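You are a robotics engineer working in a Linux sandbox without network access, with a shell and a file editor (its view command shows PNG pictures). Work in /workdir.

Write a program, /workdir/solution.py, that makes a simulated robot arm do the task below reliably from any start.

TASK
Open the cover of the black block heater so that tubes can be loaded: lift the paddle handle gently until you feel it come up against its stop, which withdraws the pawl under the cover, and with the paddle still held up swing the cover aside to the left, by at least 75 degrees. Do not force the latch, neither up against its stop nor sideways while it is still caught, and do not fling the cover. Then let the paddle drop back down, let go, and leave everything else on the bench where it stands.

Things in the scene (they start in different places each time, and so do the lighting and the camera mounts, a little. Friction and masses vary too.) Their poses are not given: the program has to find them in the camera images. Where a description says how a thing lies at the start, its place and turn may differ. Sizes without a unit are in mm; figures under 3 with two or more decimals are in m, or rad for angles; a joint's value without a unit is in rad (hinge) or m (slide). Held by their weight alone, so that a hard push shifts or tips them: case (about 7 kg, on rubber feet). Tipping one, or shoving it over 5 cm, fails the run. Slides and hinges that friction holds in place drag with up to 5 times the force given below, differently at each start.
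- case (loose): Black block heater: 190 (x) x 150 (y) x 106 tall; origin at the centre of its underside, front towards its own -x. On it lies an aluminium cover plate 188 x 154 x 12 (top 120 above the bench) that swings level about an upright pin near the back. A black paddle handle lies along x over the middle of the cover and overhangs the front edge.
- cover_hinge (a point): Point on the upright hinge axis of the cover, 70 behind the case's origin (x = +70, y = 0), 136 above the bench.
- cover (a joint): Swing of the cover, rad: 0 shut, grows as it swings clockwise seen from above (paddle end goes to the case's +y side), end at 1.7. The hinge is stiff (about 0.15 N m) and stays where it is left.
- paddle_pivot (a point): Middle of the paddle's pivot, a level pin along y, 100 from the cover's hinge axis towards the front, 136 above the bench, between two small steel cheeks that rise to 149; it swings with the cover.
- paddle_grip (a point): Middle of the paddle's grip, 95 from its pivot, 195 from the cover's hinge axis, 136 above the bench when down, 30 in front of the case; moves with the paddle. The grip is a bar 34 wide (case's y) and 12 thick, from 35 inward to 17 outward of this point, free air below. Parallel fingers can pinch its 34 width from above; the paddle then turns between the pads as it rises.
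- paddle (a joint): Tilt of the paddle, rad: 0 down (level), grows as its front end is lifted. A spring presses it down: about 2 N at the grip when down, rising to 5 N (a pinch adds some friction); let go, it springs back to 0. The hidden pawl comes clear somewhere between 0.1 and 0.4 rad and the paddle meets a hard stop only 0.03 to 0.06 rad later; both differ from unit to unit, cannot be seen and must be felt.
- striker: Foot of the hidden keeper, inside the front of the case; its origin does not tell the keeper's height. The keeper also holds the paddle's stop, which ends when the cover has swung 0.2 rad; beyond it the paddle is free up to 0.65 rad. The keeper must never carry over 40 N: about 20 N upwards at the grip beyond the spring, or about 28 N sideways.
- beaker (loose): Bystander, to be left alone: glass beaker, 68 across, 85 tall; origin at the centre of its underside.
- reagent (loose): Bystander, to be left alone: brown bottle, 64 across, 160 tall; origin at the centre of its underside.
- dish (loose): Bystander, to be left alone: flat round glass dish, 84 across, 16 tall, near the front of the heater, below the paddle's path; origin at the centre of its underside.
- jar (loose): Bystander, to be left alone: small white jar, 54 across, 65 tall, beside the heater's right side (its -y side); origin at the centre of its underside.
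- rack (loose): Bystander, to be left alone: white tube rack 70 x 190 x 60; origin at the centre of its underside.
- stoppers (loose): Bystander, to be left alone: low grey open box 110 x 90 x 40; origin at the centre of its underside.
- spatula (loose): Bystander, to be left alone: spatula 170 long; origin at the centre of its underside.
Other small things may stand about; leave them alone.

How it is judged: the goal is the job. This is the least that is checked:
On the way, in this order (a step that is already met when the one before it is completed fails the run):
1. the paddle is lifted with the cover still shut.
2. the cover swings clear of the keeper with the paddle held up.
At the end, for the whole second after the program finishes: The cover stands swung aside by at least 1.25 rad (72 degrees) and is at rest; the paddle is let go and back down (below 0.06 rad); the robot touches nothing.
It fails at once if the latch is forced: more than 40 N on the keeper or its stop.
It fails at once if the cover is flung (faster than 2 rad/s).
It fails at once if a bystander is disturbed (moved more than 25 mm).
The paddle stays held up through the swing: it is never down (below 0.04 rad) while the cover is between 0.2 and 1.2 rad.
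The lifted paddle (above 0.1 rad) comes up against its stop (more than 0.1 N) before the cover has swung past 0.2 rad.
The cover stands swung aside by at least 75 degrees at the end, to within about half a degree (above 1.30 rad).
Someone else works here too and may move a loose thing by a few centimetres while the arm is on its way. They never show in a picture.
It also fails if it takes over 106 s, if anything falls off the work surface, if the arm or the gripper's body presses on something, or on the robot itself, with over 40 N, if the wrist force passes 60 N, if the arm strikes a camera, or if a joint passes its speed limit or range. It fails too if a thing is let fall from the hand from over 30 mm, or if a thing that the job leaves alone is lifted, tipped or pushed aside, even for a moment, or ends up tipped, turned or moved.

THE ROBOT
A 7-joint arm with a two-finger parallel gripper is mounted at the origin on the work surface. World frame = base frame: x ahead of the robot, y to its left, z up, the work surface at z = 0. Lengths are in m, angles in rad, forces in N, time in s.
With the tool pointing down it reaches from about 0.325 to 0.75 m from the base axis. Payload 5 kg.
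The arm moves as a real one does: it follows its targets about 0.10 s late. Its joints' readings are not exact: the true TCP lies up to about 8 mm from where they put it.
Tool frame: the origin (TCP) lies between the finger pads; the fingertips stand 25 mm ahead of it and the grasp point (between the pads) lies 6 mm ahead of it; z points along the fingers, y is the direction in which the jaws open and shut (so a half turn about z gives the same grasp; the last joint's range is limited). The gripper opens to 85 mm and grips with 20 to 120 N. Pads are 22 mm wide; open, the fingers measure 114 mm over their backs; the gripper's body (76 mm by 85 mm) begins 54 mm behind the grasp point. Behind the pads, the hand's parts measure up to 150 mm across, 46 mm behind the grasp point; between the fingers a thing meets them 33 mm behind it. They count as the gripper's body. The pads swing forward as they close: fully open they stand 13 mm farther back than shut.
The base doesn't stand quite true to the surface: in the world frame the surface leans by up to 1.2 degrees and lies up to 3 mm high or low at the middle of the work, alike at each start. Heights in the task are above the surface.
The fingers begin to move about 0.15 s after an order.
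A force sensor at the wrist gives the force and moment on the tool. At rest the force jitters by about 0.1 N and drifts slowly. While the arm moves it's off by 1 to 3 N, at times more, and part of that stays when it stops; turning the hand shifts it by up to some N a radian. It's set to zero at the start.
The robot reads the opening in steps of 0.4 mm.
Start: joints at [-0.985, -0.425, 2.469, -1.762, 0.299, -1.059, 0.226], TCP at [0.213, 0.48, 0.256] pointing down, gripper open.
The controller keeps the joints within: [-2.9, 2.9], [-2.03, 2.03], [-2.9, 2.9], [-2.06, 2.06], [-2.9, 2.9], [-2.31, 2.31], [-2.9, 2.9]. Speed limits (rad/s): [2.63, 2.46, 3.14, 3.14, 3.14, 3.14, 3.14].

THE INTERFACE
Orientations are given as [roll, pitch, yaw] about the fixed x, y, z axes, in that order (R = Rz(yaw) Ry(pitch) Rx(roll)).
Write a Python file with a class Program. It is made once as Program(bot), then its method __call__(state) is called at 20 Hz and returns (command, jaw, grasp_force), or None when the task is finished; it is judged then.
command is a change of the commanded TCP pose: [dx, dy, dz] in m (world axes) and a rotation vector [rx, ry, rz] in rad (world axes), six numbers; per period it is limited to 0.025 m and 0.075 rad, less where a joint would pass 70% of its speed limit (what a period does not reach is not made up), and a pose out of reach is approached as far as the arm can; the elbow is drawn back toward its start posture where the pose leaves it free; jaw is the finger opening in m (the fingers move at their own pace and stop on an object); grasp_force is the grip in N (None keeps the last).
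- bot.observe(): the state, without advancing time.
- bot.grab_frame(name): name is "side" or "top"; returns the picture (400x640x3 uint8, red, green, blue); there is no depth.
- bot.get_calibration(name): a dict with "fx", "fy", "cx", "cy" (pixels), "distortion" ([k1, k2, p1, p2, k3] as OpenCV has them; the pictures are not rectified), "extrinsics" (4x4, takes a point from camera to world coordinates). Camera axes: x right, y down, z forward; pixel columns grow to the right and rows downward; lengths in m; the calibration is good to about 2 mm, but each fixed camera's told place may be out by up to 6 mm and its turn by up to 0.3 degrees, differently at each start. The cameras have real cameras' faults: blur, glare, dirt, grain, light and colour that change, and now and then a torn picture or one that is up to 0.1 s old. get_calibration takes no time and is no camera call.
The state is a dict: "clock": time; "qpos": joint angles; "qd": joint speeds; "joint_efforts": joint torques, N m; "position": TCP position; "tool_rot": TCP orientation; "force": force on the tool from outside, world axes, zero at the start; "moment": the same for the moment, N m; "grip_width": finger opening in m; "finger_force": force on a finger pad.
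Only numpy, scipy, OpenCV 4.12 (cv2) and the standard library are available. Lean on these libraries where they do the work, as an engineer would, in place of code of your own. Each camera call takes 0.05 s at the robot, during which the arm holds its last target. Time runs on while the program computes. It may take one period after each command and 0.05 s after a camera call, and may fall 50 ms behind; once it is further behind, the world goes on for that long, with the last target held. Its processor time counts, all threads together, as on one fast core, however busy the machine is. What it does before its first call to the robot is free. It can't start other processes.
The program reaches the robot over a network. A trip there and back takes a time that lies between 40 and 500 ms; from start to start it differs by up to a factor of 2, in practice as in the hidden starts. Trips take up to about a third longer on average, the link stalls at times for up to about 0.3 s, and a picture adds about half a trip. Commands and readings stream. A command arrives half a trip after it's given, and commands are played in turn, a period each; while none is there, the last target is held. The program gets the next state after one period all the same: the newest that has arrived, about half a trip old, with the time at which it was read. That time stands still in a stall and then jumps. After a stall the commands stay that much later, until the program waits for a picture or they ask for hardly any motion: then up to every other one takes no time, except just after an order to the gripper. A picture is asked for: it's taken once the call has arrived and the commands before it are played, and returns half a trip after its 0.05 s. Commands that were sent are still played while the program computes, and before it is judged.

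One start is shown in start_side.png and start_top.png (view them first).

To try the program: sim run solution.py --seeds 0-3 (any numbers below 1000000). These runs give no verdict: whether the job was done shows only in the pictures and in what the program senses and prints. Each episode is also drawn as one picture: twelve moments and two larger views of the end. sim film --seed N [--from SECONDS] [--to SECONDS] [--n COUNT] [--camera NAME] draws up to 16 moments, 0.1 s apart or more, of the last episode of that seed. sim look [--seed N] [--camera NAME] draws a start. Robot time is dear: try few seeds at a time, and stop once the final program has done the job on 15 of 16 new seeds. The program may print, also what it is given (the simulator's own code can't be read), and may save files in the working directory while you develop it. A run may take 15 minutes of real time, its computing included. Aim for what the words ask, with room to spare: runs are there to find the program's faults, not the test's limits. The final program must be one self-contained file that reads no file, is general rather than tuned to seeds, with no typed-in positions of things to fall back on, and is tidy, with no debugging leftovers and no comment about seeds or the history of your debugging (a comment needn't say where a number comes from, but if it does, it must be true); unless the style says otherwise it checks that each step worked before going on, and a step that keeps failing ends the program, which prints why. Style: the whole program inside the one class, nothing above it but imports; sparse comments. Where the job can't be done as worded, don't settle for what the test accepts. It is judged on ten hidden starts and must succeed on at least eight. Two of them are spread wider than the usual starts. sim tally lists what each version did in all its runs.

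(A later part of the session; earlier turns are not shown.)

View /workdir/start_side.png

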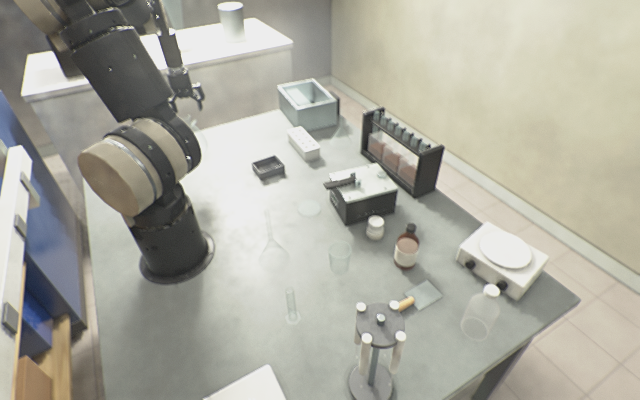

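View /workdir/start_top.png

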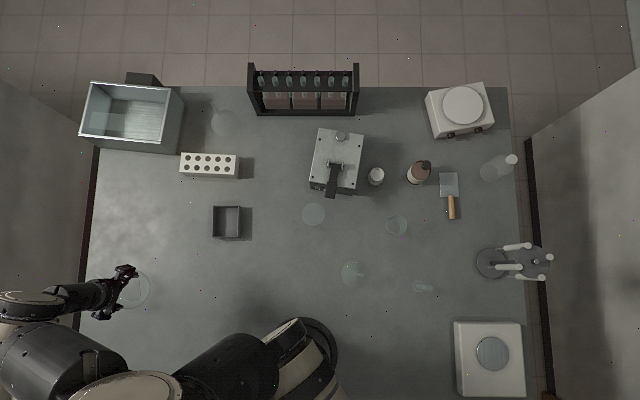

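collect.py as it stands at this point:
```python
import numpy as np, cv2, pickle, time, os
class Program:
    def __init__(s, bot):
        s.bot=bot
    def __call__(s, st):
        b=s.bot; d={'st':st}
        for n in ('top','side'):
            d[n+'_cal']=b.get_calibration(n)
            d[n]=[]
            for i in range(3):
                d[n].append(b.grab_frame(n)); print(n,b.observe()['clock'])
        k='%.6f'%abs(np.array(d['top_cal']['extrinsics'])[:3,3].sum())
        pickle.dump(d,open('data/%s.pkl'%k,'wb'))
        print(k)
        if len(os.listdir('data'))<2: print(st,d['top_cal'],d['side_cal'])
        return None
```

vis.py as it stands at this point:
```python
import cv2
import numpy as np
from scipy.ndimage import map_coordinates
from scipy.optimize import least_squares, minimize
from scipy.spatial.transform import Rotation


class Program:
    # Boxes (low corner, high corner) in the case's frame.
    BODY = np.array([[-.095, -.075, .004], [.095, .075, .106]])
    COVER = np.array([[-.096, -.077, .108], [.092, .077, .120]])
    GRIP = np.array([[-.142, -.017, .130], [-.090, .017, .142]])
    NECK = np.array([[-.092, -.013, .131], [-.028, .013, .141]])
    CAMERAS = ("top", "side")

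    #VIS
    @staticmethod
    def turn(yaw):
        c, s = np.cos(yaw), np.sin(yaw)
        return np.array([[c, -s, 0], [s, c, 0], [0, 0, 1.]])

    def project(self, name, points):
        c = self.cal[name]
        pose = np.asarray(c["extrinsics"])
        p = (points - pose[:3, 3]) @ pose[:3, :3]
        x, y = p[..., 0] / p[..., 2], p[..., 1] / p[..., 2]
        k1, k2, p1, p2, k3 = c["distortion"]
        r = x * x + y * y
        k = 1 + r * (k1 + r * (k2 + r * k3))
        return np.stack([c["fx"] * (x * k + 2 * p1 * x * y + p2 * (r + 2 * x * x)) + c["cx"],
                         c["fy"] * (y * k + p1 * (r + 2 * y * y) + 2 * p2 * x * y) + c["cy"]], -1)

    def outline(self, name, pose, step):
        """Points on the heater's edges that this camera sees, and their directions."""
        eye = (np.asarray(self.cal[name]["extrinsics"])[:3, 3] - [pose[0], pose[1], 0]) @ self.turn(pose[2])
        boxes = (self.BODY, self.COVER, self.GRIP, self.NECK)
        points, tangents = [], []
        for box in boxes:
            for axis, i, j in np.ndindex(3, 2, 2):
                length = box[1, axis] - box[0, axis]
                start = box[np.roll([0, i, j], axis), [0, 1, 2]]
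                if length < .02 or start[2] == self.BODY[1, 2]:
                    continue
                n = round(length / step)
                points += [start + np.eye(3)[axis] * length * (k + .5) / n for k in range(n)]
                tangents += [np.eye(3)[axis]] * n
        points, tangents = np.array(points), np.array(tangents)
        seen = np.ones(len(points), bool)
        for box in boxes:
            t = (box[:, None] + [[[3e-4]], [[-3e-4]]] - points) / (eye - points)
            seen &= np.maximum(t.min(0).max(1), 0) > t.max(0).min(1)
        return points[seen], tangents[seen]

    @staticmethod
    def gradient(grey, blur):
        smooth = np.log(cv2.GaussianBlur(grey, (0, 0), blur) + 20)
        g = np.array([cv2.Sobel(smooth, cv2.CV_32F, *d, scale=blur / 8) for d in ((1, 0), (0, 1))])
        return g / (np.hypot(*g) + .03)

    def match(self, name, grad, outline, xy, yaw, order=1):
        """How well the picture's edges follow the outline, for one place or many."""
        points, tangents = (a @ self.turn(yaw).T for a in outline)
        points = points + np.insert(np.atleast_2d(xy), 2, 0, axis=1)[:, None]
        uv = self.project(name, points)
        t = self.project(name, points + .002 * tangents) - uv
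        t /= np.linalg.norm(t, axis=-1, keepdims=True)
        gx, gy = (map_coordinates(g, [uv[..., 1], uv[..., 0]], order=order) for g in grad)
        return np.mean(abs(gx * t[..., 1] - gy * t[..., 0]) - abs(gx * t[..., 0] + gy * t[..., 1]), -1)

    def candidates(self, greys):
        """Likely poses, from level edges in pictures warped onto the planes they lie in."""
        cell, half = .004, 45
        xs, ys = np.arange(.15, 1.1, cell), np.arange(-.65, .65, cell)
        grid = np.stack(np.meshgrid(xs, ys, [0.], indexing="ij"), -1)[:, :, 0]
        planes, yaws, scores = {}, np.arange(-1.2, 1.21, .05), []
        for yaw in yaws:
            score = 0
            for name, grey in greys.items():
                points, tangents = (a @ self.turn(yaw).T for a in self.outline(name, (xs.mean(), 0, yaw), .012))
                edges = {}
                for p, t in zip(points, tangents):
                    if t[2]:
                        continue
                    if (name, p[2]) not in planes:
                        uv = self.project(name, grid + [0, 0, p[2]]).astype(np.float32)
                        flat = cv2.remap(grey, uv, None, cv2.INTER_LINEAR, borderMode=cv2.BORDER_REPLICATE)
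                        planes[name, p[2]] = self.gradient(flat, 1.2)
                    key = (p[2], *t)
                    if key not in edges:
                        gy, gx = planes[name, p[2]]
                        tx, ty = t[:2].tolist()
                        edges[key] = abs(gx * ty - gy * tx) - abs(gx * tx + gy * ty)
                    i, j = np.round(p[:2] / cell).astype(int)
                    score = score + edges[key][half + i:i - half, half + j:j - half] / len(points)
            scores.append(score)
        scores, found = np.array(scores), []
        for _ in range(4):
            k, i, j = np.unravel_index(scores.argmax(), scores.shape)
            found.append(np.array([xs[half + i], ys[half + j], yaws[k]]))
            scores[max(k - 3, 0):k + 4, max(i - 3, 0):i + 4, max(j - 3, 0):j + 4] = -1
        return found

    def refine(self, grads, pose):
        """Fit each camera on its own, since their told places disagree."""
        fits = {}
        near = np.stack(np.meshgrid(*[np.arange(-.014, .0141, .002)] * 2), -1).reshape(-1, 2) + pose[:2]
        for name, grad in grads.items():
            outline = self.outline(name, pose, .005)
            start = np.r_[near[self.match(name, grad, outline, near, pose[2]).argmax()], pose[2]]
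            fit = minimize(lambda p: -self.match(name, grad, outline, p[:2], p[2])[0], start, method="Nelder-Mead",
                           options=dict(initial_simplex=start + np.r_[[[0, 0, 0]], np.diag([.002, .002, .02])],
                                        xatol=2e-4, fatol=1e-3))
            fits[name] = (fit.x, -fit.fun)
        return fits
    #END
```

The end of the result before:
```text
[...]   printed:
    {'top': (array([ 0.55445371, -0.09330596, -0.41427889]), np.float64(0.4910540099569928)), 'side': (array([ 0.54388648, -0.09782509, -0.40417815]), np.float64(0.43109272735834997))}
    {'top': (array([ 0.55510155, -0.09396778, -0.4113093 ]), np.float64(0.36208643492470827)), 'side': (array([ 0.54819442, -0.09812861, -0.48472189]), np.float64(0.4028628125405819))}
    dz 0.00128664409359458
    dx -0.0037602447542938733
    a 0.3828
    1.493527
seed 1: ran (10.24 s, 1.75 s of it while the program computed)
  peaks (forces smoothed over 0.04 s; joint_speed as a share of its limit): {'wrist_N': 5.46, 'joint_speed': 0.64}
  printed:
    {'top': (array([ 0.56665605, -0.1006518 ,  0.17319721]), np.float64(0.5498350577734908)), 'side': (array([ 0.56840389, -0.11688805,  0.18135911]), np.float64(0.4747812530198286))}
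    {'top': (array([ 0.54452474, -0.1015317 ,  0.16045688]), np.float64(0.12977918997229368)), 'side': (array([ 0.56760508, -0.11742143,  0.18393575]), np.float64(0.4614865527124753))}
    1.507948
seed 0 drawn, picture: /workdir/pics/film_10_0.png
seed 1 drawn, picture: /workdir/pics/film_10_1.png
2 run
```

```bash
cd /workdir; python3 plot.py fmewz 1.493527; python3 -c "
import pickle,cv2,numpy as np
r=[]
for k in('1.493527','1.507948'):
    p=pickle.load(open('log/%s.pkl'%k,'rb'))[1]
    for im in p[1:]: r.append(np.hstack([im['top'],im['side']]))
cv2.imwrite('pics/a.png',np.vstack(r)[...,::-1])"
```

View /workdir/pics/plot.png

View /workdir/pics/a.png

View /workdir/pics/film_10_0.png

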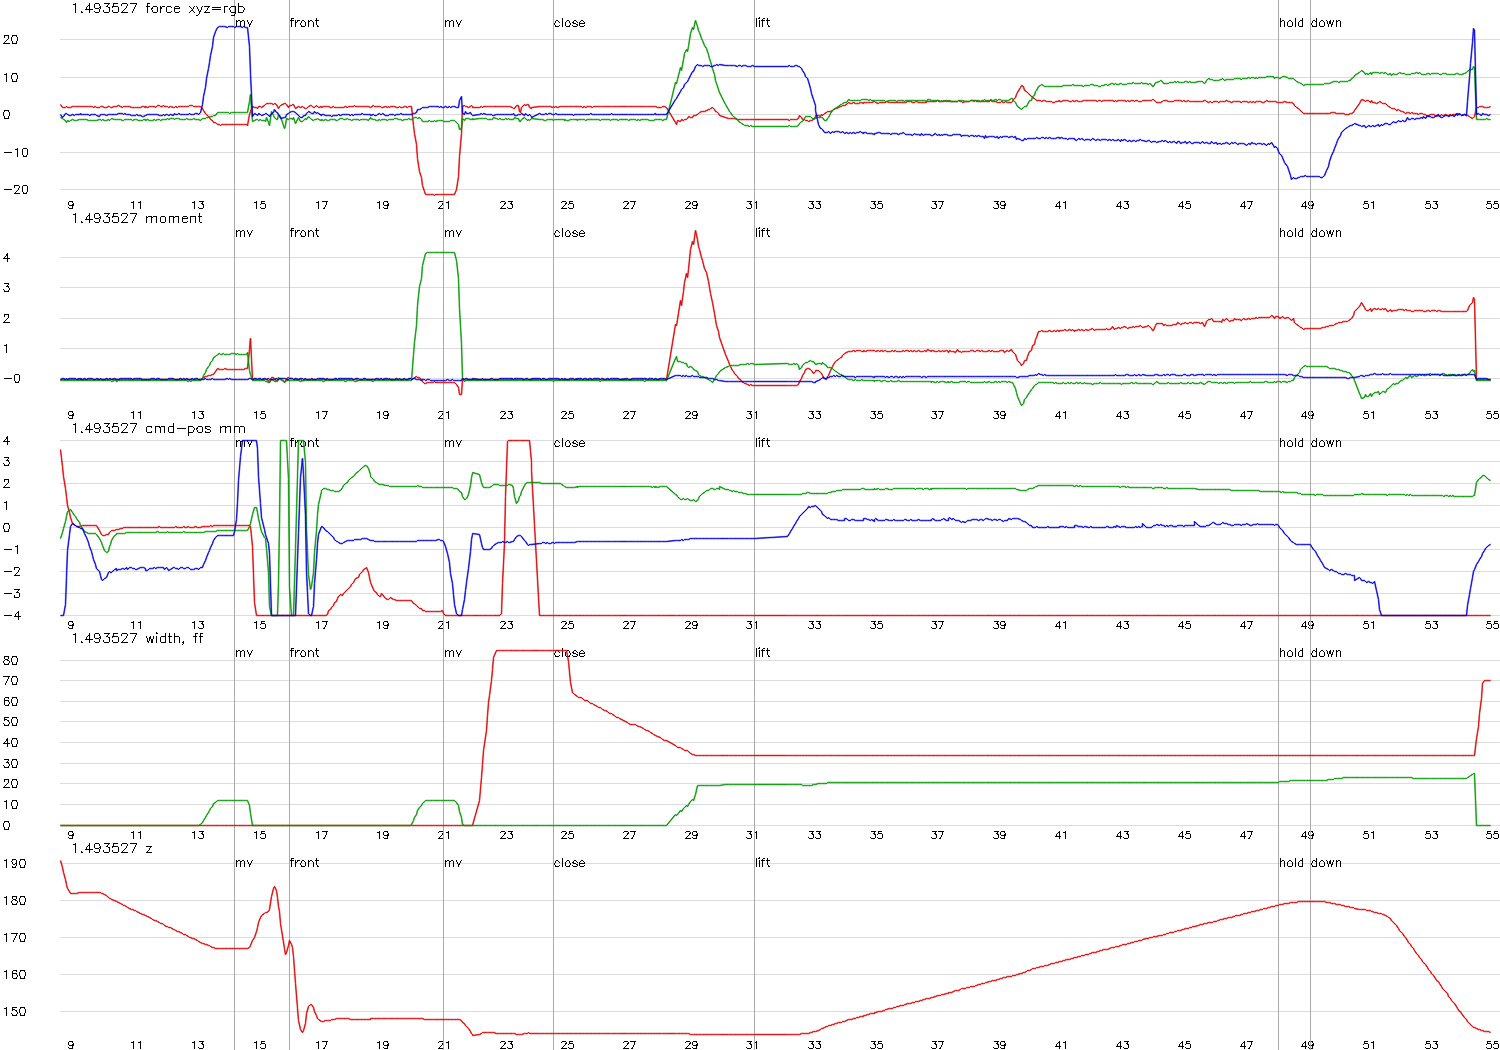

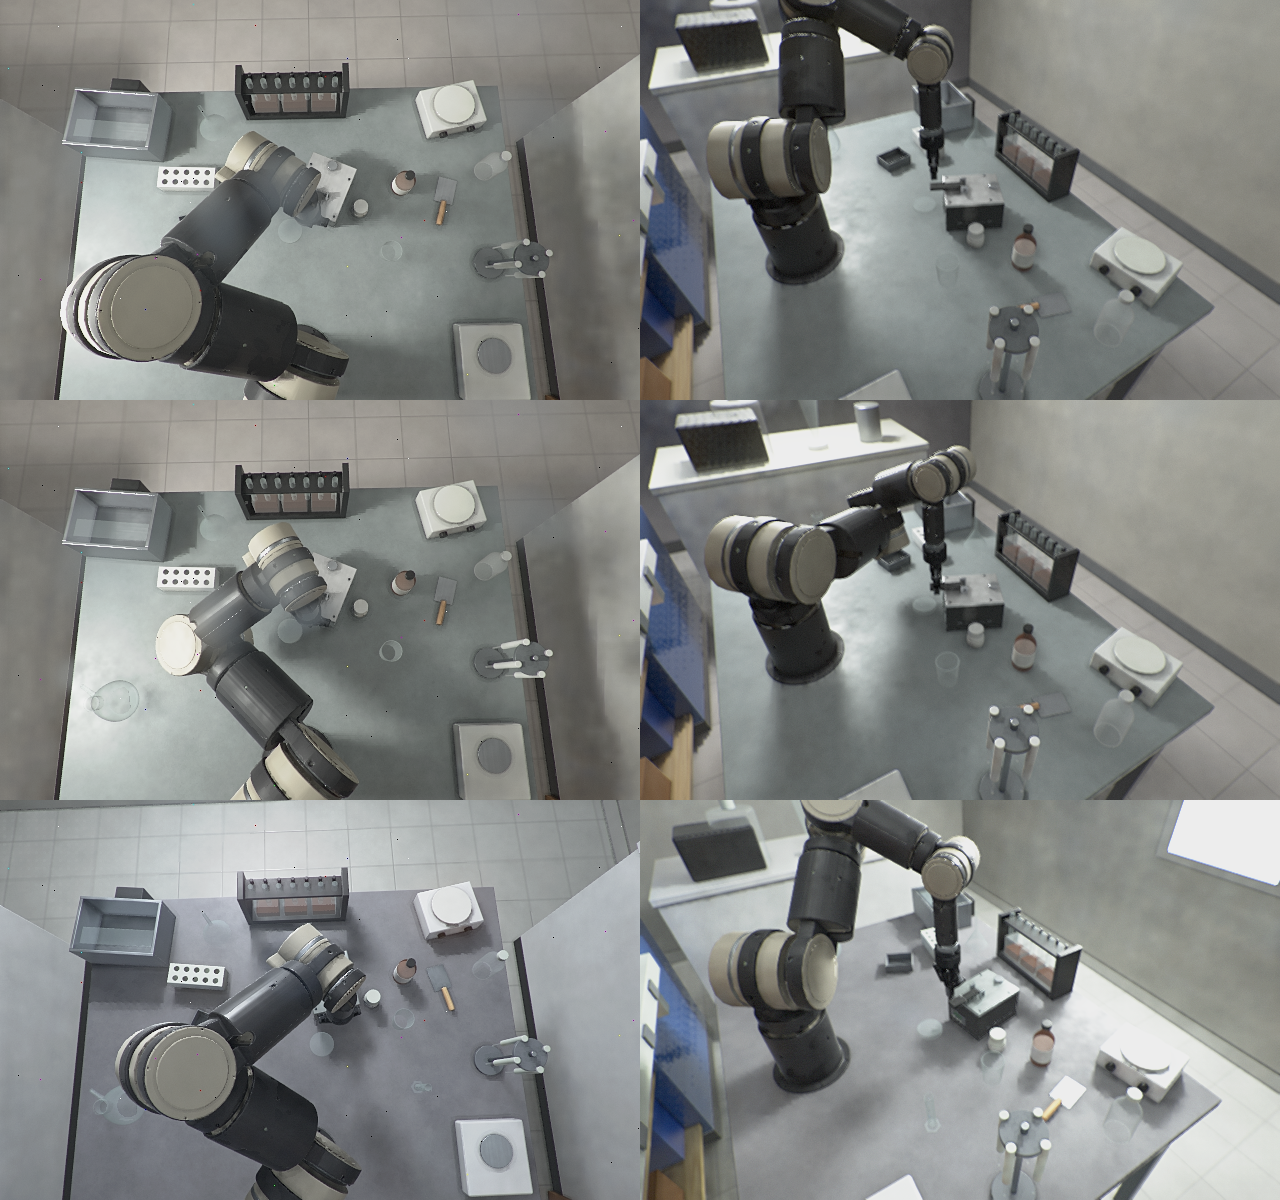

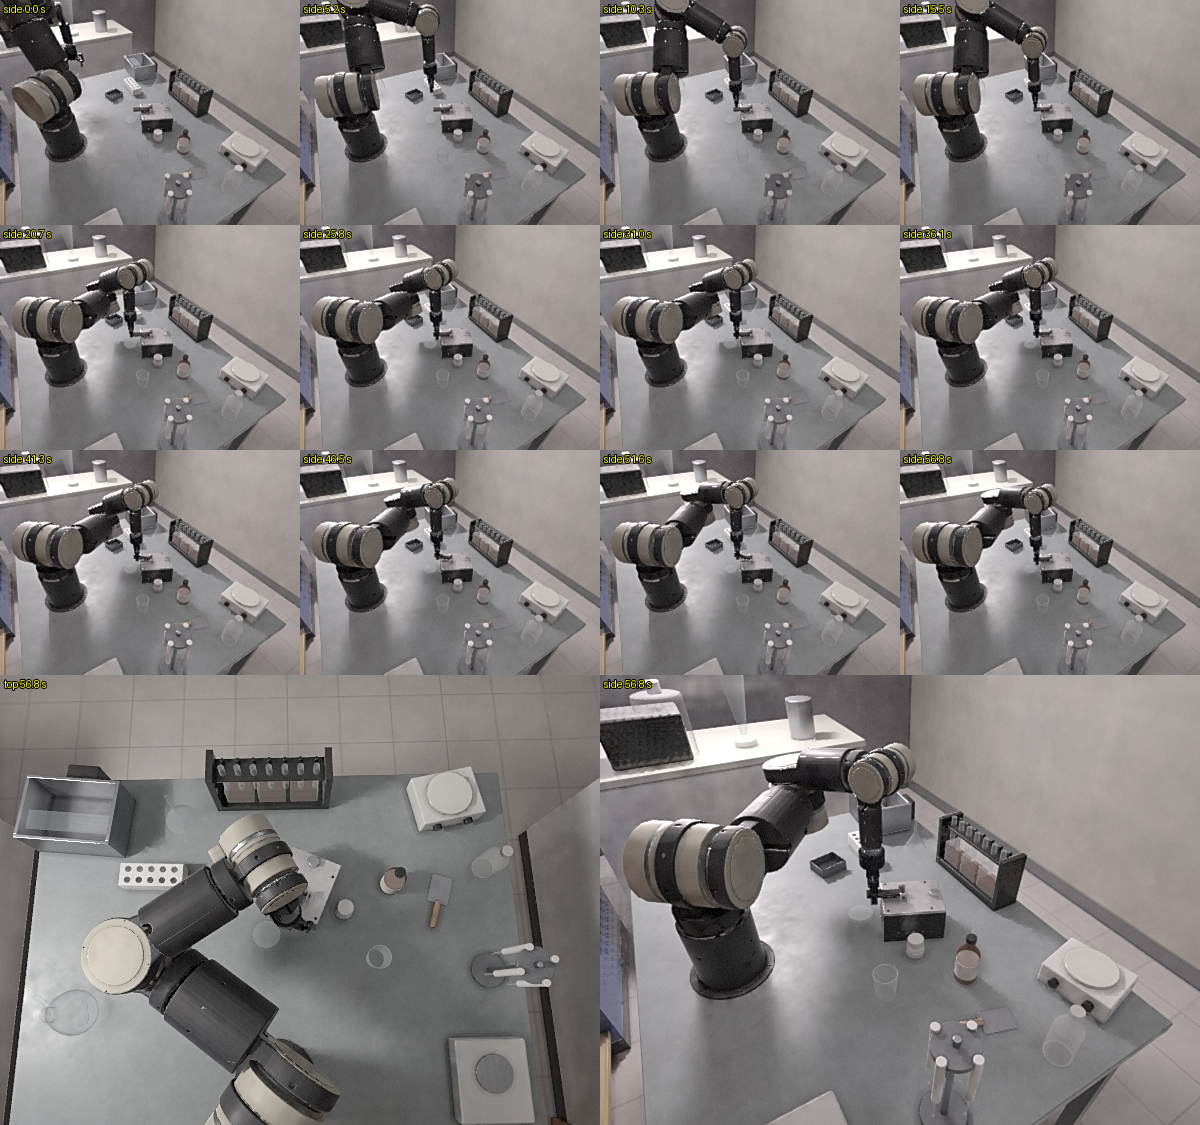

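```bash
cd /workdir; cat > kin.py <<'E'
import pickle,numpy as np
from scipy.spatial.transform import Rotation as Ro
from scipy.optimize import least_squares
np.set_printoptions(precision=3,suppress=True,linewidth=200)
A=[]
for k in('1.493527','1.507948'):
    L=pickle.load(open('log/%s.pkl'%k,'rb'))[0];A+=L[::3]
    for l in L[:330:10]+L[330::60]: print('%.1f'%l['clock'],l['ph'],l['qpos'],l['position'],l['tool_rot'],l['force'])
Q=np.array([l['qpos'] for l in A]);P=np.array([l['position'] for l in A]);R=Ro.from_euler('xyz',[l['tool_rot'] for l in A])
import itertools
best=[]
E=np.eye(3)
for ax in itertools.product([0,1],repeat=3):
  for sg in itertools.product([1,-1],repeat=7):
    W=np.array([E[2],E[ax[0]],E[2],E[ax[1]],E[2],E[ax[2]],E[2]])*np.array(sg)[:,None]
    r=Ro.identity(len(Q))
    for i in range(7): r=r*Ro.from_rotvec(Q[:,i,None]*W[i])
    d=r.inv()*R; best.append(((d*d.mean().inv()).magnitude().mean(),W,d.mean().as_rotvec()))
best.sort(key=lambda b:b[0]);print([b[0] for b in best[:4]],best[0]);W=best[0][1]
r=Ro.identity(len(Q));M=[r.as_matrix()]
for i in range(7): r=r*Ro.from_rotvec(Q[:,i,None]*W[i]);M.append(r.as_matrix())
M=np.concatenate(M,2).reshape(-1,24);x=np.linalg.lstsq(M,P.ravel(),rcond=1e-6)[0];print(x.reshape(-1,3),np.std(M@x-P.ravel()))
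E
python3 kin.py
```

```text
0.0 start [-0.985 -0.425  2.47  -1.763  0.299 -1.059  0.226] [0.213 0.48  0.256] [3.142 0.001 1.153] [0. 0. 0.]
2.0 start [-0.984 -0.423  2.467 -1.767  0.299 -1.058  0.229] [0.214 0.478 0.256] [3.141 0.001 1.148] [ 0.317  0.427 -0.181]
2.5 start [-0.939 -0.354  2.399 -1.859  0.277 -1.033  0.297] [0.228 0.446 0.258] [-3.141 -0.     1.05 ] [-0.575 -0.07  -0.341]
3.1 start [-0.738 -0.18   2.09  -2.051  0.206 -1.004  0.425] [0.259 0.368 0.261] [-3.124  0.004  0.823] [ 1.366 -0.191  1.027]
3.6 start [-0.896 -0.593  1.681 -2.057  0.663 -1.107 -0.059] [0.303 0.274 0.267] [ 3.137 -0.005  0.533] [ 1.791 -2.047 -0.691]
4.0 start [-1.247 -0.812  1.54  -2.057  0.858 -1.256 -0.282] [0.348 0.17  0.272] [ 3.134 -0.007  0.222] [ 1.598 -1.01   0.419]
4.5 start [-1.514 -0.773  1.559 -2.04   0.831 -1.251 -0.221] [0.386 0.074 0.275] [-3.137  0.    -0.071] [ 2.478 -0.324 -0.964]
5.0 start [-1.751 -0.757  1.622 -1.973  0.811 -1.248 -0.135] [ 0.418 -0.001  0.279] [-3.139 -0.001 -0.296] [ 1.474 -2.35  -0.381]
5.5 start [-1.88  -0.759  1.667 -1.92   0.806 -1.255 -0.081] [ 0.434 -0.039  0.28 ] [-3.141 -0.    -0.409] [ 1.514 -2.01   0.588]
6.1 start [-1.936 -0.809  1.805 -2.002  0.903 -1.116 -0.133] [ 0.436 -0.039  0.223] [-3.14   0.001 -0.41 ] [ 2.031 -1.838 -0.303]
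8.3 start [-1.972 -0.848  1.867 -2.033  0.967 -1.058 -0.173] [ 0.435 -0.041  0.195] [ 3.141  0.    -0.414] [ 1.431 -2.062 -0.069]
8.8 top [-1.985 -0.855  1.887 -2.033  0.978 -1.045 -0.178] [ 0.438 -0.042  0.189] [-3.141  0.    -0.414] [ 1.384 -1.829 -0.619]
9.3 top [-2.    -0.864  1.909 -2.031  0.99  -1.031 -0.184] [ 0.44  -0.043  0.182] [ 3.141  0.    -0.415] [ 1.349 -2.313  0.066]
9.8 top [-1.999 -0.863  1.909 -2.031  0.99  -1.031 -0.184] [ 0.44  -0.043  0.182] [-3.141  0.    -0.414] [ 1.413 -2.187 -0.044]
10.3 top [-2.    -0.865  1.911 -2.031  0.994 -1.028 -0.187] [ 0.441 -0.042  0.181] [-3.141 -0.001 -0.413] [ 1.578 -2.137  0.068]
10.8 top [-2.004 -0.869  1.916 -2.034  0.999 -1.025 -0.19 ] [ 0.44  -0.043  0.179] [-3.142 -0.    -0.414] [ 1.332 -2.223  0.096]
11.3 top [-2.006 -0.873  1.92  -2.035  1.005 -1.021 -0.194] [ 0.44  -0.043  0.177] [ 3.142  0.    -0.414] [ 1.116 -2.261 -0.112]
11.8 top [-2.009 -0.876  1.924 -2.037  1.011 -1.018 -0.198] [ 0.44  -0.043  0.175] [ 3.142  0.    -0.414] [ 1.389 -2.105  0.188]
12.3 top [-2.011 -0.88   1.927 -2.038  1.016 -1.015 -0.202] [ 0.44  -0.043  0.173] [ 3.142  0.    -0.414] [ 1.372 -1.953 -0.087]
12.8 top [-2.014 -0.884  1.931 -2.04   1.022 -1.012 -0.206] [ 0.44  -0.043  0.171] [ 3.142  0.    -0.414] [ 1.506 -1.971 -0.053]
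13.3 top [-2.016 -0.888  1.935 -2.041  1.028 -1.01  -0.211] [ 0.44  -0.043  0.169] [ 3.142  0.    -0.414] [ 1.417 -2.277  0.638]
13.8 top [-2.018 -0.892  1.938 -2.042  1.034 -1.008 -0.215] [ 0.44  -0.043  0.167] [-3.142  0.    -0.414] [-2.052  0.776 22.114]
14.3 top [-2.018 -0.892  1.938 -2.042  1.034 -1.008 -0.215] [ 0.44  -0.043  0.167] [ 3.142  0.    -0.414] [-2.26   1.643 23.51 ]
14.8 mv [-2.018 -0.892  1.938 -2.042  1.034 -1.008 -0.215] [ 0.44  -0.043  0.167] [ 3.142  0.    -0.414] [-2.249  1.545 23.398]
15.3 mv [-2.009 -0.883  1.914 -2.035  1.016 -1.027 -0.205] [ 0.44  -0.043  0.176] [-3.141 -0.    -0.415] [ 1.221 -2.132 -0.096]
15.8 mv [-2.054 -1.313  1.546 -2.057  1.339 -1.481 -0.552] [ 0.411 -0.024  0.181] [-3.13   0.003 -0.41 ] [ 1.511 -2.098  0.624]
16.3 front [-2.2   -1.656  1.287 -2.057  1.525 -1.872 -0.697] [ 0.404 -0.021  0.167] [-3.125  0.001 -0.412] [ 1.963 -2.254  0.896]
16.8 front [-2.265 -1.789  1.2   -2.057  1.605 -2.005 -0.715] [ 0.403 -0.024  0.151] [-3.133  0.002 -0.415] [ 1.898 -1.454  0.843]
17.3 front [-2.266 -1.805  1.2   -2.057  1.605 -2.006 -0.715] [ 0.4   -0.028  0.147] [ 3.135  0.007 -0.417] [ 1.361 -2.234 -0.048]
17.8 front [-2.269 -1.802  1.2   -2.057  1.607 -2.006 -0.713] [ 0.401 -0.028  0.148] [ 3.14   0.005 -0.421] [ 1.297 -1.958 -0.03 ]
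18.3 front [-2.271 -1.801  1.201 -2.057  1.609 -2.004 -0.71 ] [ 0.402 -0.029  0.148] [ 3.141  0.003 -0.427] [ 1.71  -2.172  0.009]
18.8 front [-2.274 -1.8    1.202 -2.052  1.611 -2.002 -0.706] [ 0.404 -0.03   0.148] [ 3.141  0.003 -0.427] [ 1.37  -1.463 -0.009]
19.3 front [-2.276 -1.799  1.202 -2.041  1.613 -2.001 -0.703] [ 0.407 -0.031  0.148] [ 3.14   0.004 -0.422] [ 1.341 -2.09  -0.171]
19.8 front [-2.279 -1.798  1.203 -2.036  1.615 -2.    -0.7  ] [ 0.409 -0.031  0.148] [ 3.139  0.004 -0.422] [ 1.31  -2.104  0.254]
22.8 mv [-2.288 -1.827  1.182 -2.046  1.631 -2.031 -0.706] [ 0.406 -0.03   0.144] [ 3.14   0.004 -0.423] [ 1.573 -2.025 -0.16 ]
25.8 close [-2.334 -1.809  1.196 -1.937  1.668 -2.002 -0.643] [ 0.44  -0.045  0.144] [ 3.139  0.004 -0.422] [ 1.287 -2.144  0.029]
28.8 close [-2.334 -1.809  1.196 -1.937  1.669 -2.003 -0.643] [ 0.441 -0.045  0.144] [ 3.14   0.004 -0.421] [2.4   9.133 4.974]
32.9 lift [-2.329 -1.809  1.196 -1.934  1.67  -2.003 -0.634] [ 0.442 -0.042  0.144] [ 3.14   0.005 -0.422] [-1.78  -1.122 11.674]
35.9 lift [-2.333 -1.795  1.186 -1.926  1.656 -2.007 -0.635] [ 0.442 -0.043  0.151] [ 3.14   0.004 -0.421] [ 4.421  2.169 -5.14 ]
38.8 lift [-2.337 -1.781  1.177 -1.916  1.643 -2.01  -0.633] [ 0.443 -0.043  0.158] [ 3.14   0.004 -0.421] [ 4.845  2.12  -5.962]
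41.8 lift [-2.33  -1.749  1.191 -1.908  1.618 -1.988 -0.63 ] [ 0.444 -0.044  0.165] [ 3.141  0.004 -0.422] [ 6.369  5.593 -6.751]
44.9 lift [-2.299 -1.685  1.247 -1.905  1.572 -1.917 -0.622] [ 0.445 -0.044  0.171] [ 3.141  0.004 -0.422] [ 6.7    6.45  -7.261]
47.8 lift [-2.262 -1.606  1.315 -1.903  1.518 -1.827 -0.604] [ 0.447 -0.045  0.178] [-3.142  0.004 -0.422] [ 7.235  7.786 -7.958]
50.7 down [-2.231 -1.55   1.373 -1.911  1.482 -1.753 -0.589] [ 0.447 -0.045  0.178] [ 3.141  0.005 -0.422] [ 5.255  9.049 -2.386]
53.9 down [-2.217 -1.593  1.41  -1.955  1.527 -1.733 -0.611] [ 0.442 -0.043  0.153] [ 3.141  0.005 -0.422] [ 4.396  9.898 -0.257]
0.0 start [-0.985 -0.425  2.47  -1.763  0.299 -1.059  0.226] [0.213 0.48  0.256] [3.142 0.    1.153] [0. 0. 0.]
2.1 start [-0.985 -0.424  2.469 -1.764  0.299 -1.059  0.227] [0.213 0.479 0.256] [-3.142  0.001  1.152] [-0.322  0.491 -0.189]
2.6 start [-0.94  -0.345  2.412 -1.865  0.266 -1.031  0.266] [0.226 0.445 0.258] [-3.141 -0.     1.096] [0.416 0.494 0.507]
3.1 start [-0.774 -0.154  2.207 -2.048  0.157 -1.004  0.357] [0.25  0.379 0.26 ] [-3.132  0.001  0.996] [-0.114  0.262  0.299]
3.6 start [-0.84  -0.606  1.686 -2.057  0.677 -1.108 -0.328] [0.284 0.294 0.265] [ 3.136 -0.003  0.855] [ 0.295 -0.146 -1.452]
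4.1 start [-1.284 -1.014  1.435 -2.057  1.009 -1.416 -0.874] [0.326 0.186 0.269] [ 3.13  -0.     0.678] [0.162 0.638 0.721]
4.6 start [-1.588 -1.022  1.413 -2.057  1.016 -1.445 -1.019] [0.362 0.083 0.272] [-3.141 -0.002  0.506] [ 1.006 -0.054 -0.045]
5.1 start [-1.844 -0.956  1.485 -1.995  0.976 -1.397 -1.025] [ 0.396 -0.011  0.276] [-3.139 -0.002  0.353] [-0.261 -0.126  0.293]
5.6 start [-2.039 -0.928  1.558 -1.911  0.956 -1.38  -0.997] [ 0.421 -0.077  0.279] [-3.139 -0.002  0.245] [-0.659  0.519 -0.28 ]
6.1 start [-2.152 -0.889  1.634 -1.846  0.917 -1.351 -0.937] [ 0.437 -0.119  0.28 ] [-3.141 -0.     0.178] [-0.794  0.102 -0.1  ]
6.6 start [-2.17  -0.893  1.764 -1.925  0.963 -1.206 -0.95 ] [ 0.44  -0.119  0.23 ] [-3.138 -0.003  0.18 ] [-0.786 -0.426  0.146]
[np.float64(6.034618249222212e-16), np.float64(0.005075315009936878), np.float64(0.005075315009936977), np.float64(0.007177536610686615)] (np.float64(6.034618249222212e-16), array([[ 0.,  0.,  1.],
       [ 0.,  1.,  0.],
       [ 0.,  0.,  1.],
       [-0., -1., -0.],
       [ 0.,  0.,  1.],
       [-0., -1., -0.],
       [ 0.,  0.,  1.]]), array([-0.   ,  0.   , -3.141]))
[[ 0.    -0.     0.181]
 [ 0.     0.055  0.181]
 [-0.     0.055  0.211]
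 [ 0.    -0.048  0.211]
 [ 0.    -0.048  0.17 ]
 [ 0.    -0.035  0.17 ]
 [-0.    -0.035  0.174]
 [-0.    -0.     0.174]] 4.561132791238065e-16
```

```bash
cd /workdir; cat > head.txt <<'E'
import cv2
import numpy as np
from scipy.ndimage import map_coordinates
from scipy.optimize import minimize
from scipy.spatial.transform import Rotation


class Program:
    """Pinches the heater's paddle, lifts it to its stop and swings the cover aside."""

    class Failure(Exception):
        pass

    DT = .05
    CAMERAS = ("top", "side")
    UP = np.array([0, 0, 1.])
    # In the case's frame; a box is its low and its high corner.
    BODY = np.array([[-.095, -.075, .004], [.095, .075, .106]])
    COVER = np.array([[-.096, -.077, .108], [.092, .077, .120]])
    GRIP = np.array([[-.142, -.017, .130], [-.090, .017, .142]])
    NECK = np.array([[-.092, -.013, .131], [-.028, .013, .141]])
    HINGE = np.array([.070, 0, .136])
    PIVOT, LEVER, OVERHANG, WIDTH = .100, .095, .017, .034
    # From the TCP ahead to the pinch point, and from there back to the wrist.
    PINCH, HAND = .008, .356
    OPEN, GRIP_FORCE = .070, 20.
    SWING = 1.41
    CREEP, LEAD = .0024, .0011
    GIVE = 8e-5  # m/s per N

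    def __init__(self, bot):
        self.bot = bot
        self.cal = {name: bot.get_calibration(name) for name in self.CAMERAS}
        self.jaw = self.OPEN
        self.job = self.run()

    def __call__(self, state):
        self.state = state
        try:
            return next(self.job, None)
        except self.Failure as why:
            print("Stopped:", why)
            return None

    # The job

    def run(self):
        self.pos, self.rot = self.measured()
        self.yaw, self.lean = self.state["tool_rot"][2], 0.
        lookout = self.pos, self.yaw, self.lean
        for _ in range(4):
            try:
                self.locate()
                yield from self.approach()
                yield from self.touch_end()
                yield from self.pinch()
                break
            except self.Failure as why:
                print("No hold yet:", why)
                if np.linalg.norm(self.pos - lookout[0]) > .02:
                    yield from self.move(self.pos + .06 * self.UP, .06)
                    yield from self.travel(*lookout)
        else:
            raise self.Failure("could not take hold of the paddle")
        try:
            yield from self.unlatch()
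            yield from self.swing_aside()
            yield from self.lower()
        except self.Failure:
            yield from self.let_go()
            raise
        yield from self.let_go()
        print(f"Cover open by {np.degrees(self.swing):.0f} degrees.")

    def approach(self):
        self.jaw = .008
        self.swing = self.lift = 0.
        before = self.grip_point(0, 0) + self.turn(self.heading) @ [-.046, 0, .004]
        # Lean about the jaw axis so that the elbow neither folds up nor stretches out.
        leans = np.linspace(0, .45, 10)
        stations = [(before, 0)] + [(self.grip_point(s, 0), s) for s in np.linspace(0, self.SWING, 5)]
        radii = np.array([[np.hypot(*(p + self.turn(self.heading - s)[:, 0] * self.HAND * np.sin(a))[:2])
                           for p, s in stations] for a in leans])
        lean = leans[np.sum((radii - .62) ** 4, axis=1).argmin()]
        yield from self.travel(before + .11 * self.UP, self.heading, lean)
        yield from self.move(before + .05 * self.UP, .07)
        yield from self.settle()
        self.check_unmoved()
        yield from self.move(before, .05)
        yield from self.settle()

    def touch_end(self):
        """Feel for the paddle's front end with the edge of the pads."""
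        start, ahead = self.pos, self.turn(self.heading)[:, 0]
        met = yield from self.creep(lambda s: (start + s * ahead, self.heading), .036, 2.)
        if met is None:
            yield from self.move(start, .04)
            raise self.Failure("the paddle's end was not where it was seen")
        edge = .011 / np.cos(self.lean) + .002 * np.tan(self.lean)
        self.hinge += ahead * ((start - self.grip_point(0, 0)) @ ahead + met + edge + self.OVERHANG)
        yield from self.move(start + (met - .008) * ahead, .02)
        self.jaw = self.OPEN
        yield from self.wait(.9)
        self.check_unmoved()
        if self.bot.observe()["grip_width"] < self.OPEN - .005:
            raise self.Failure("the fingers did not open")
        yield from self.move(self.grip_point(0, 0), .03)
        yield from self.settle()

    def pinch(self):
        """Close slowly until one pad touches, centre on the paddle, then grip."""
        self.tare = yield from self.wait(.25)
        across = self.turn(self.heading)[:, 1]
        while self.jaw > self.WIDTH - .006 and self.state["finger_force"] < 5:
            push, width = (self.state["force"] - self.tare) @ across, self.state["grip_width"]
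            if abs(push) > 1.5:
                self.hinge += across * np.sign(push) * max(width - self.WIDTH + .0004, 0) / 2
                yield from self.move(self.grip_point(0, 0), .015)
                break
            self.jaw -= .00027 if width - self.jaw < .004 else .00003
            yield self.command(self.pos)
        while self.jaw > self.WIDTH - .006:
            self.jaw -= .001 if self.jaw > self.WIDTH + .004 else .0003
            yield self.hold()
        self.jaw = self.WIDTH - .014
        for _ in range(16):
            yield self.hold()
        if not self.holding():
            self.jaw = self.OPEN
            yield from self.wait(1.)
            raise self.Failure("the fingers did not close on the paddle")

    def unlatch(self):
        yield from self.tilt_paddle(.06)
        for _ in range(3):
            yield from self.rest()
            low = self.lift
            met = yield from self.creep(lambda s: self.held_pose(0, low + s / self.LEVER),
                                        (.54 - low) * self.LEVER, 2., yielding=True)
            if met is None:
                raise self.Failure("felt no stop above the paddle")
            self.lift = low + (met - .001) / self.LEVER
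            yield from self.move(self.grip_point(0, self.lift), .01)
            yield from self.rest()
            print(f"Stop felt at {low + met / self.LEVER:.2f} rad.")
            radius, trial = self.PIVOT + self.LEVER * np.cos(self.lift), .012
            met = yield from self.creep(lambda s: self.held_pose(s / radius, self.lift), trial, 8., yielding=True)
            if met is None:
                self.swing = trial / radius
                return
            print("The cover is still caught.")
            self.lift -= .02
            yield from self.move(self.grip_point(0, self.lift), .01, self.heading)
        raise self.Failure("the pawl does not come clear")

    def swing_aside(self):
        first, lift = self.swing, self.lift
        carried = None
        for u in self.ease((self.SWING - first) / .1):
            self.swing = first + u * (self.SWING - first)
            force = (self.state["force"] - self.tare) @ self.paddle_axes()
            if not self.holding():
                raise self.Failure("the paddle slipped out during the swing")
            if abs(force[1]) > 16 or np.linalg.norm(force) > 30:
                raise self.Failure("the cover is blocked")
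            carried = force[2] if carried is None else carried
            # Keep off the stop while under it; past it, carry the paddle well up.
            if self.swing < .3:
                lift = self.lift = self.lift + min(force[2] + 9, 0) * self.GIVE * self.DT / self.LEVER
            elif self.lift < .25:
                self.lift += .04 * self.DT
            yield self.hold(axes=1)
        yield from self.rest()
        if np.linalg.norm(self.measured()[0] - self.pos) > .008:
            raise self.Failure("the arm could not follow the whole swing")

    def lower(self):
        yield from self.tilt_paddle(.11)
        yield from self.rest()
        met = yield from self.creep(lambda s: self.held_pose(self.swing, self.lift - s / self.LEVER),
                                    .022, 2., yielding=True)
        if met is None:
            raise self.Failure("did not feel the paddle come down")
        yield from self.move(self.grip_point(self.swing, self.lift - met / self.LEVER), .01)

    def let_go(self):
        self.jaw = self.OPEN - .01
        yield from self.wait(1.)
        for _ in range(40):
            if self.state["grip_width"] > self.jaw - .005:
                yield from self.move(self.pos + .08 * self.UP, .06)
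                yield from self.rest()
                return
            yield self.command(self.pos)
        raise self.Failure("the fingers did not let go")

    # The held paddle

    def grip_point(self, swing, lift):
        arm = [-self.PIVOT - self.LEVER * np.cos(lift), 0, self.LEVER * np.sin(lift)]
        return self.hinge + self.turn(self.heading - swing) @ arm

    def held_pose(self, swing, lift):
        return self.grip_point(swing, lift), self.heading - swing

    def paddle_axes(self):
        return Rotation.from_euler("yz", [self.lift, self.heading - self.swing]).as_matrix()

    def holding(self):
        return abs(self.state["grip_width"] - self.WIDTH) < .004 and self.state["finger_force"] > 5

    def hold(self, axes=2):
        """Follow the paddle, giving way along it and, with two axes, across it."""
        free = self.paddle_axes()[:, :axes]
        self.give_way(free @ free.T)
        return self.command(*self.held_pose(self.swing, self.lift))

    def give_way(self, projection):
        if self.fresh:
            self.hinge += projection @ (self.state["force"] - self.tare) * self.GIVE * self.DT

    def tilt_paddle(self, lift):
        first = self.lift
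        for u in self.ease(max(abs(lift - first) / .1, 1.)):
            self.lift = first + u * (lift - first)
            yield self.hold()

    # Motion

    def measured(self):
        rot = Rotation.from_euler("xyz", self.state["tool_rot"])
        return self.state["position"] + rot.apply([0, 0, self.PINCH]), rot

    def command(self, pos, yaw=None):
        self.yaw = self.yaw if yaw is None else yaw
        rot = Rotation.from_euler("xyz", [np.pi, self.lean, self.yaw])
        change = np.r_[pos - self.pos, (rot * self.rot.inv()).as_rotvec()]
        self.pos, self.rot = pos, rot
        return change, self.jaw, self.GRIP_FORCE

    def ease(self, seconds):
        u = np.linspace(0, 1, round(max(seconds, .5) / self.DT) + 1)[1:]
        return u * u * (3 - 2 * u)

    def wait(self, seconds):
        """Stand still; returns the mean force."""
        forces = []
        for _ in range(round(seconds / self.DT)):
            yield self.command(self.pos)
            forces.append(self.state["force"])
        return np.mean(forces, axis=0)

    def rest(self):
        """Wait until the readings show the arm at the end of its commands."""
        start = self.state["clock"]
        yield from self.wait(.6)
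        for _ in range(40):
            if self.state["clock"] > start + .6 and np.abs(self.state["qd"]).max() < .01:
                return
            yield self.command(self.pos)

    def settle(self):
        """Come to rest and make up for any motion the controller dropped."""
        goal = self.pos
        for _ in range(3):
            yield from self.rest()
            pos, rot = self.measured()
            if np.linalg.norm(pos - goal) < .001 and (rot * self.rot.inv()).magnitude() < .005:
                return
            self.pos, self.rot = pos, rot
            yield from self.move(goal, .03)
        raise self.Failure("the arm does not reach its target")

    def move(self, goal, speed, yaw=None):
        start, first = self.pos, self.yaw
        for u in self.ease(np.linalg.norm(goal - start) / speed):
            yield self.command(start + u * (goal - start), None if yaw is None else first + u * (yaw - first))

    def travel(self, goal, yaw, lean):
        """Go round the base rather than across it."""
        a, b = (np.array([np.hypot(p[0], p[1]), np.arctan2(p[1], p[0]), p[2], *hand])
                for p, *hand in ((self.pos, self.yaw, self.lean), (goal, yaw, lean)))
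        for u in self.ease(np.max(abs(b - a) / [.15, .4, .15, .55, .3])):
            radius, bearing, z, heading, self.lean = a + u * (b - a)
            yield self.command(self.turn(bearing) @ [radius, 0, z], heading)

    def creep(self, path, length, rise, yielding=False):
        """Follow path(s) until the resistance steps up by rise; returns where it began, or None.

        The target is kept about LEAD ahead of the last reading at most, so that
        late readings slow the arm down instead of pressing it on.
        """
        sent = done = 0.
        last = self.measured()[0]
        places, loads = [], []
        while sent < length:
            along = path(sent + 1e-4)[0] - path(sent)[0]
            along /= np.linalg.norm(along)
            now = self.measured()[0]
            done, last = done + (now - last) @ along, now
            places.append(done)
            loads.append(-self.state["force"] @ along)
            earlier = [f for s, f in zip(places, loads) if rise * 4e-4 < done - s < rise * 4e-4 + .002]
            usual = np.median(earlier or loads[:5])
            if loads[-1] > usual + rise:
                yield from self.rest()
                if -self.state["force"] @ along > usual + rise + 2:
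                    return max(s for s, f in zip(places, loads) if f < usual + rise / 2)
            sent += self.CREEP * self.DT * (1 if sent - done < self.LEAD else .1)
            if yielding:
                self.give_way(yielding(along))
            yield self.command(*path(sent))
        return None

    # Vision

    def picture(self, name, count):
        frames = [cv2.cvtColor(self.bot.grab_frame(name), cv2.COLOR_RGB2GRAY) for _ in range(count)]
        return np.median(frames, axis=0).astype(np.float32)

    def locate(self):
        greys = {name: self.picture(name, 3) for name in self.CAMERAS}
        grads = {name: self.gradient(grey, .8) for name, grey in greys.items()}
        fits = max((self.refine(grads, pose) for pose in self.candidates(greys)),
                   key=lambda fit: fit["top"][1] + fit["side"][1])
        (top, top_score), (side, side_score) = fits["top"], fits["side"]
        if min(top_score, side_score) < .25 or abs(top[2] - side[2]) > .12:
            raise self.Failure("the heater is not clearly seen")
        self.heading = top[2]
        self.hinge = np.r_[.75 * top[:2] + .25 * side[:2], 0] + self.turn(self.heading) @ self.HINGE
        points = self.outline("side", side, .01)[0] @ self.turn(side[2]).T + [side[0], side[1], 0]
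        self.seen = np.dstack(grads["side"]), cv2.boundingRect(self.project("side", points).astype(np.float32))

    def check_unmoved(self):
        """The arm now hides the heater from above, so compare side views."""
        before, (x, y, w, h) = self.seen
        for _ in range(2):
            now = np.dstack(self.gradient(self.picture("side", 1), .8))
            window = now[y - 22:y + h + 22, x - 22:x + w + 22]
            likeness = cv2.matchTemplate(window, before[y - 2:y + h + 2, x - 2:x + w + 2], cv2.TM_CCORR_NORMED)
            if likeness[20, 20] > max(.9 * likeness.max(), .4):
                return
        raise self.Failure("the heater has been moved")

E
python3 - <<'E'
v=open('vis.py').read(); h=open('head.txt').read()
h=h.replace("""        self.job = self.run()

    def __call__(self, state):
""","""        self.state = None
        self.job = self.run()

    def __call__(self, state):
        self.fresh = self.state is None or state["clock"] > self.state["clock"]
""")
h=h.replace("(.54 - low) * self.LEVER, 2., yielding=True)","(.54 - low) * self.LEVER, 2., yielding=True)").replace("trial, 8., yielding=True)","trial, 8.)")
h=h.replace("self.give_way(yielding(along))","self.give_way(np.eye(3) - np.outer(along, along))")
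h=h.replace("        first, lift = self.swing, self.lift\n        carried = None\n","        first = self.swing\n").replace("            carried = force[2] if carried is None else carried\n","").replace("lift = self.lift = self.lift + min","self.lift += min")
open('solution.py','w').write(h+v[v.index('    #VIS\n')+9:v.index('    #END')])
E
cat > mk.py <<'E'
# wraps solution.py with logging and end pictures, for development
import sys
s=open('solution.py').read().replace('class Program:','class Base:')
for a,b in zip(sys.argv[1::2],sys.argv[2::2]):
    assert a in s,a; s=s.replace(a,b)
open('dev.py','w').write(s+'''
import pickle
np.set_printoptions(precision=3,suppress=True)
class Program(Base):
    def __init__(s,bot):
        s.log=[];s.pics=[];s.ph='start';s.tare=np.zeros(3);s.hinge=np.zeros(3);s.heading=0;super().__init__(bot)
    def picture(s,n,c):
        p=super().picture(n,c);s.pics.append((n,p));return p
    def run(s):
        home=s.measured()[0],s.state['tool_rot'][2],0.
        yield from super().run()
        print('t',s.state['clock'],'lean',s.lean);s.ph='start'
        yield from s.travel(*home)
        s.picture('top',1);s.picture('side',1)
    def __call__(s,st):
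        r=super().__call__(st)
        s.log.append(dict(st,p=s.pos-s.rot.apply([0,0,s.PINCH]),ph=s.ph,tare=s.tare,hinge=s.hinge.copy(),heading=s.heading))
        if r is None:
            k='%.6f'%abs(np.array(s.cal['top']['extrinsics'])[:3,3].sum());print(k)
            pickle.dump((s.log,s.pics,s.cal),open('log/%s.pkl'%k,'wb'))
        return r
def wrap(n):
    def f(s):
        s.ph=n;h=s.hinge.copy()
        yield from getattr(Base,n)(s)
        print(n,'%.1f'%s.state['clock'],np.round((s.hinge-h)*1e3,1) if n!='approach' else (h,s.heading))
    setattr(Program,n,f)
for n in 'approach touch_end pinch unlatch swing_aside lower let_go'.split(): wrap(n)
''')
E
python3 mk.py; sim run dev.py --seeds 0-1
```

```bash
cd /workdir; sed -i 's/range(3)/range(1)/' collect.py; sim run collect.py --seeds 8-31 >/dev/null; python3 tv.py 2>/dev/null
```

```text
seed 0: ran (90.33 s, 0.84 s of it while the program computed)
  peaks (forces smoothed over 0.04 s; joint_speed as a share of its limit): {'wrist_N': 17.27, 'joint_speed': 0.26}
  printed:
    approach 13.2 (array([ 0.616, -0.123,  0.136]), np.float64(-0.41369093273714896))
    touch_end 23.7 [-2.9  1.3  0. ]
    pinch 32.6 [2.1 4.3 0. ]
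    Stop felt at 0.38 rad.
    unlatch 56.8 [-0.1 -0.1 -0. ]
    swing_aside 71.4 [ 0.2 -2.  -0.8]
    lower 78.9 [-1.   0.4 -0. ]
    let_go 82.6 [0. 0. 0.]
    Cover open by 81 degrees.
    t 82.6083 lean 0.45
    1.493527
seed 1: ran (104.94 s, 0.87 s of it while the program computed)
  peaks (forces smoothed over 0.04 s; joint_speed as a share of its limit): {'wrist_N': 15.64, 'joint_speed': 0.22}
  printed:
    approach 13.4 (array([ 0.636, -0.093,  0.136]), np.float64(0.17351202030432578))
    touch_end 29.9 [4.8 0.8 0. ]
    pinch 39.1 [ 0.8 -1.7  0. ]
    Stop felt at 0.25 rad.
    unlatch 73.6 [-0.1 -0.2  0. ]
    swing_aside 88.1 [ 0.9 -1.2 -0.4]
    lower 94.7 [-1.   0.7  0.1]
    let_go 98.2 [0. 0. 0.]
    Cover open by 81 degrees.
    t 98.2083 lean 0.45
    1.507948
seed 0 drawn, picture: /workdir/pics/film_12_0.png
seed 1 drawn, picture: /workdir/pics/film_12_1.png
2 run
```

```text
data/1.477249.pkl [1.0902 1.0877 1.091  1.0878] [ 0.5997 -0.2228  0.2736] [-0.0015  0.0023  0.0116] 0.55 0.55 t 0.65 0.87
data/1.479230.pkl [0.9976 0.9976 0.8332 0.9971] [0.5706 0.088  0.1142] [-0.0047  0.0025 -0.0197] 0.54 0.46 t 0.67 0.90
data/1.481843.pkl [1.048  1.048  1.0705 0.6017] [ 0.5922 -0.0444 -0.0012] [ 0.0032  0.0008 -0.0088] 0.57 0.50 t 0.63 0.81
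data/1.493527.pkl [0.895  0.7367 0.4264 0.9233] [ 0.5544 -0.0932 -0.4137] [-0.0106 -0.0046  0.0089] 0.49 0.43 t 0.66 0.87
data/1.498304.pkl [1.0516 1.0518 1.0514 1.0493] [ 0.608  -0.1941  0.0822] [ 0.0054  0.0063 -0.0012] 0.54 0.51 t 0.62 0.84
data/1.499337.pkl [0.9868 0.987  0.8025 0.9855] [ 0.5868 -0.1357 -0.222 ] [-0.0004 -0.0001 -0.0025] 0.51 0.48 t 0.66 0.88
data/1.507567.pkl [1.0211 1.0247 1.0202 0.8709] [ 0.5827 -0.1142  0.1196] [-0.0028 -0.0039 -0.0011] 0.56 0.47 t 0.61 0.82
data/1.507868.pkl [0.9781 0.9791 0.9791 0.9782] [ 0.5824 -0.0724  0.1405] [ 0.0093  0.0069 -0.0274] 0.47 0.51 t 0.62 0.82
data/1.507948.pkl [1.0183 1.021  0.9955 1.0193] [ 0.5666 -0.1007  0.1722] [ 0.002  -0.0164  0.0072] 0.55 0.47 t 0.64 0.88
data/1.514321.pkl [0.9361 0.9351 0.9343 0.4061] [ 0.6205  0.0084 -0.3808] [ 0.0003  0.0072 -0.0334] 0.48 0.46 t 0.61 0.83
data/1.517381.pkl [0.9222 0.9252 0.927  0.9541] [ 0.5158 -0.2128 -0.7918] [ 0.0105  0.0058 -0.0107] 0.47 0.48 t 0.61 0.83
data/1.520633.pkl [0.9442 0.9443 0.9456 0.785 ] [ 0.6012 -0.0784 -0.0395] [ 0.0006  0.0014 -0.028 ] 0.47 0.48 t 0.69 0.89
data/1.522279.pkl [0.9013 0.7468 0.7525 0.9026] [ 0.5358 -0.1313  0.1798] [-0.0128  0.0033  0.0035] 0.46 0.44 t 0.63 0.84
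data/1.524084.pkl [1.0135 1.0178 1.0175 0.5605] [ 0.5646 -0.1165 -0.0791] [ 0.0035  0.0043 -0.0044] 0.55 0.47 t 0.66 0.88
data/1.524588.pkl [0.954  0.954  0.5522 0.9488] [ 0.5469 -0.0282 -0.3328] [-0.0032 -0.0041 -0.0292] 0.54 0.41 t 0.64 0.85
data/1.527120.pkl [1.1183 1.1183 0.9622 0.9346] [ 0.5159 -0.249  -0.2867] [-0.0033  0.0038 -0.015 ] 0.54 0.58 t 0.63 0.85
data/1.532604.pkl [1.0334 1.0409 1.0335 1.0421] [ 0.6582 -0.0246 -0.5718] [-0.0015 -0.0062 -0.0006] 0.53 0.51 t 0.66 0.88
data/1.535910.pkl [0.92   0.9292 0.9254 0.8172] [ 0.515  -0.1633  0.286 ] [-0.0032 -0.0039  0.0007] 0.40 0.53 t 0.65 0.90
data/1.536665.pkl [0.7635 0.9375 0.7635 0.7418] [ 0.5756 -0.2338  0.1606] [-0.0167 -0.0047  0.0004] 0.46 0.48 t 0.63 0.85
data/1.538663.pkl [0.8976 0.7491 0.8484 0.7491] [ 0.6002 -0.171   0.2366] [-0.0037 -0.0011 -0.    ] 0.42 0.47 t 0.69 0.93
data/1.540673.pkl [1.0674 1.063  1.0674 1.0672] [ 0.6317 -0.08   -0.0456] [-0.0029 -0.0083 -0.0165] 0.55 0.52 t 0.64 0.84
data/1.541498.pkl [0.9632 0.9589 0.9569 0.7567] [ 0.5536 -0.1144 -0.4958] [-0.0109 -0.     -0.0028] 0.53 0.43 t 0.64 0.84
data/1.541576.pkl [1.0445 1.0441 1.042  0.8304] [ 0.6474 -0.1017  0.0786] [-0.0015  0.0056  0.0139] 0.53 0.52 t 0.68 0.90
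data/1.542214.pkl [1.0124 1.0146 1.011  1.0159] [ 0.556  -0.1351  0.2025] [ 0.0019 -0.0143  0.0065] 0.54 0.48 t 0.64 0.87
data/1.543958.pkl [0.9664 0.9641 0.6458 0.789 ] [0.5707 0.0624 0.1434] [-0.0083 -0.0089 -0.0106] 0.54 0.43 t 0.64 0.86
data/1.545166.pkl [0.9027 0.902  0.8975 0.9068] [ 0.6286 -0.0127  0.1643] [-0.0012  0.0074 -0.0072] 0.50 0.40 t 0.64 0.85
data/1.545437.pkl [0.9049 0.898  0.4539 0.8858] [ 0.6322 -0.1239 -0.7062] [-0.0147 -0.0155 -0.0137] 0.49 0.42 t 0.65 0.87
data/1.545833.pkl [1.0217 1.0217 1.0217 0.7738] [ 0.5867  0.0515 -0.0491] [-0.0111 -0.0037 -0.0045] 0.53 0.49 t 0.66 0.87
data/1.547016.pkl [1.0611 1.0717 1.047  0.7627] [ 0.5767 -0.0197 -0.4489] [-0.0114 -0.0019  0.001 ] 0.59 0.48 t 0.64 0.87
data/1.547457.pkl [0.9759 0.974  0.9766 0.9729] [ 0.6132 -0.1149  0.0562] [ 0.0023 -0.0064 -0.011 ] 0.55 0.42 t 0.63 0.86
data/1.563154.pkl [1.0843 1.0835 0.8979 1.0937] [ 0.626  -0.1445 -0.0274] [-0.0019 -0.0008 -0.0159] 0.57 0.53 t 0.63 0.85
data/1.565863.pkl [1.0087 1.0086 1.0091 0.6218] [ 0.6025 -0.1308 -0.0364] [ 0.0063  0.0001 -0.0006] 0.51 0.49 t 0.65 0.86
```

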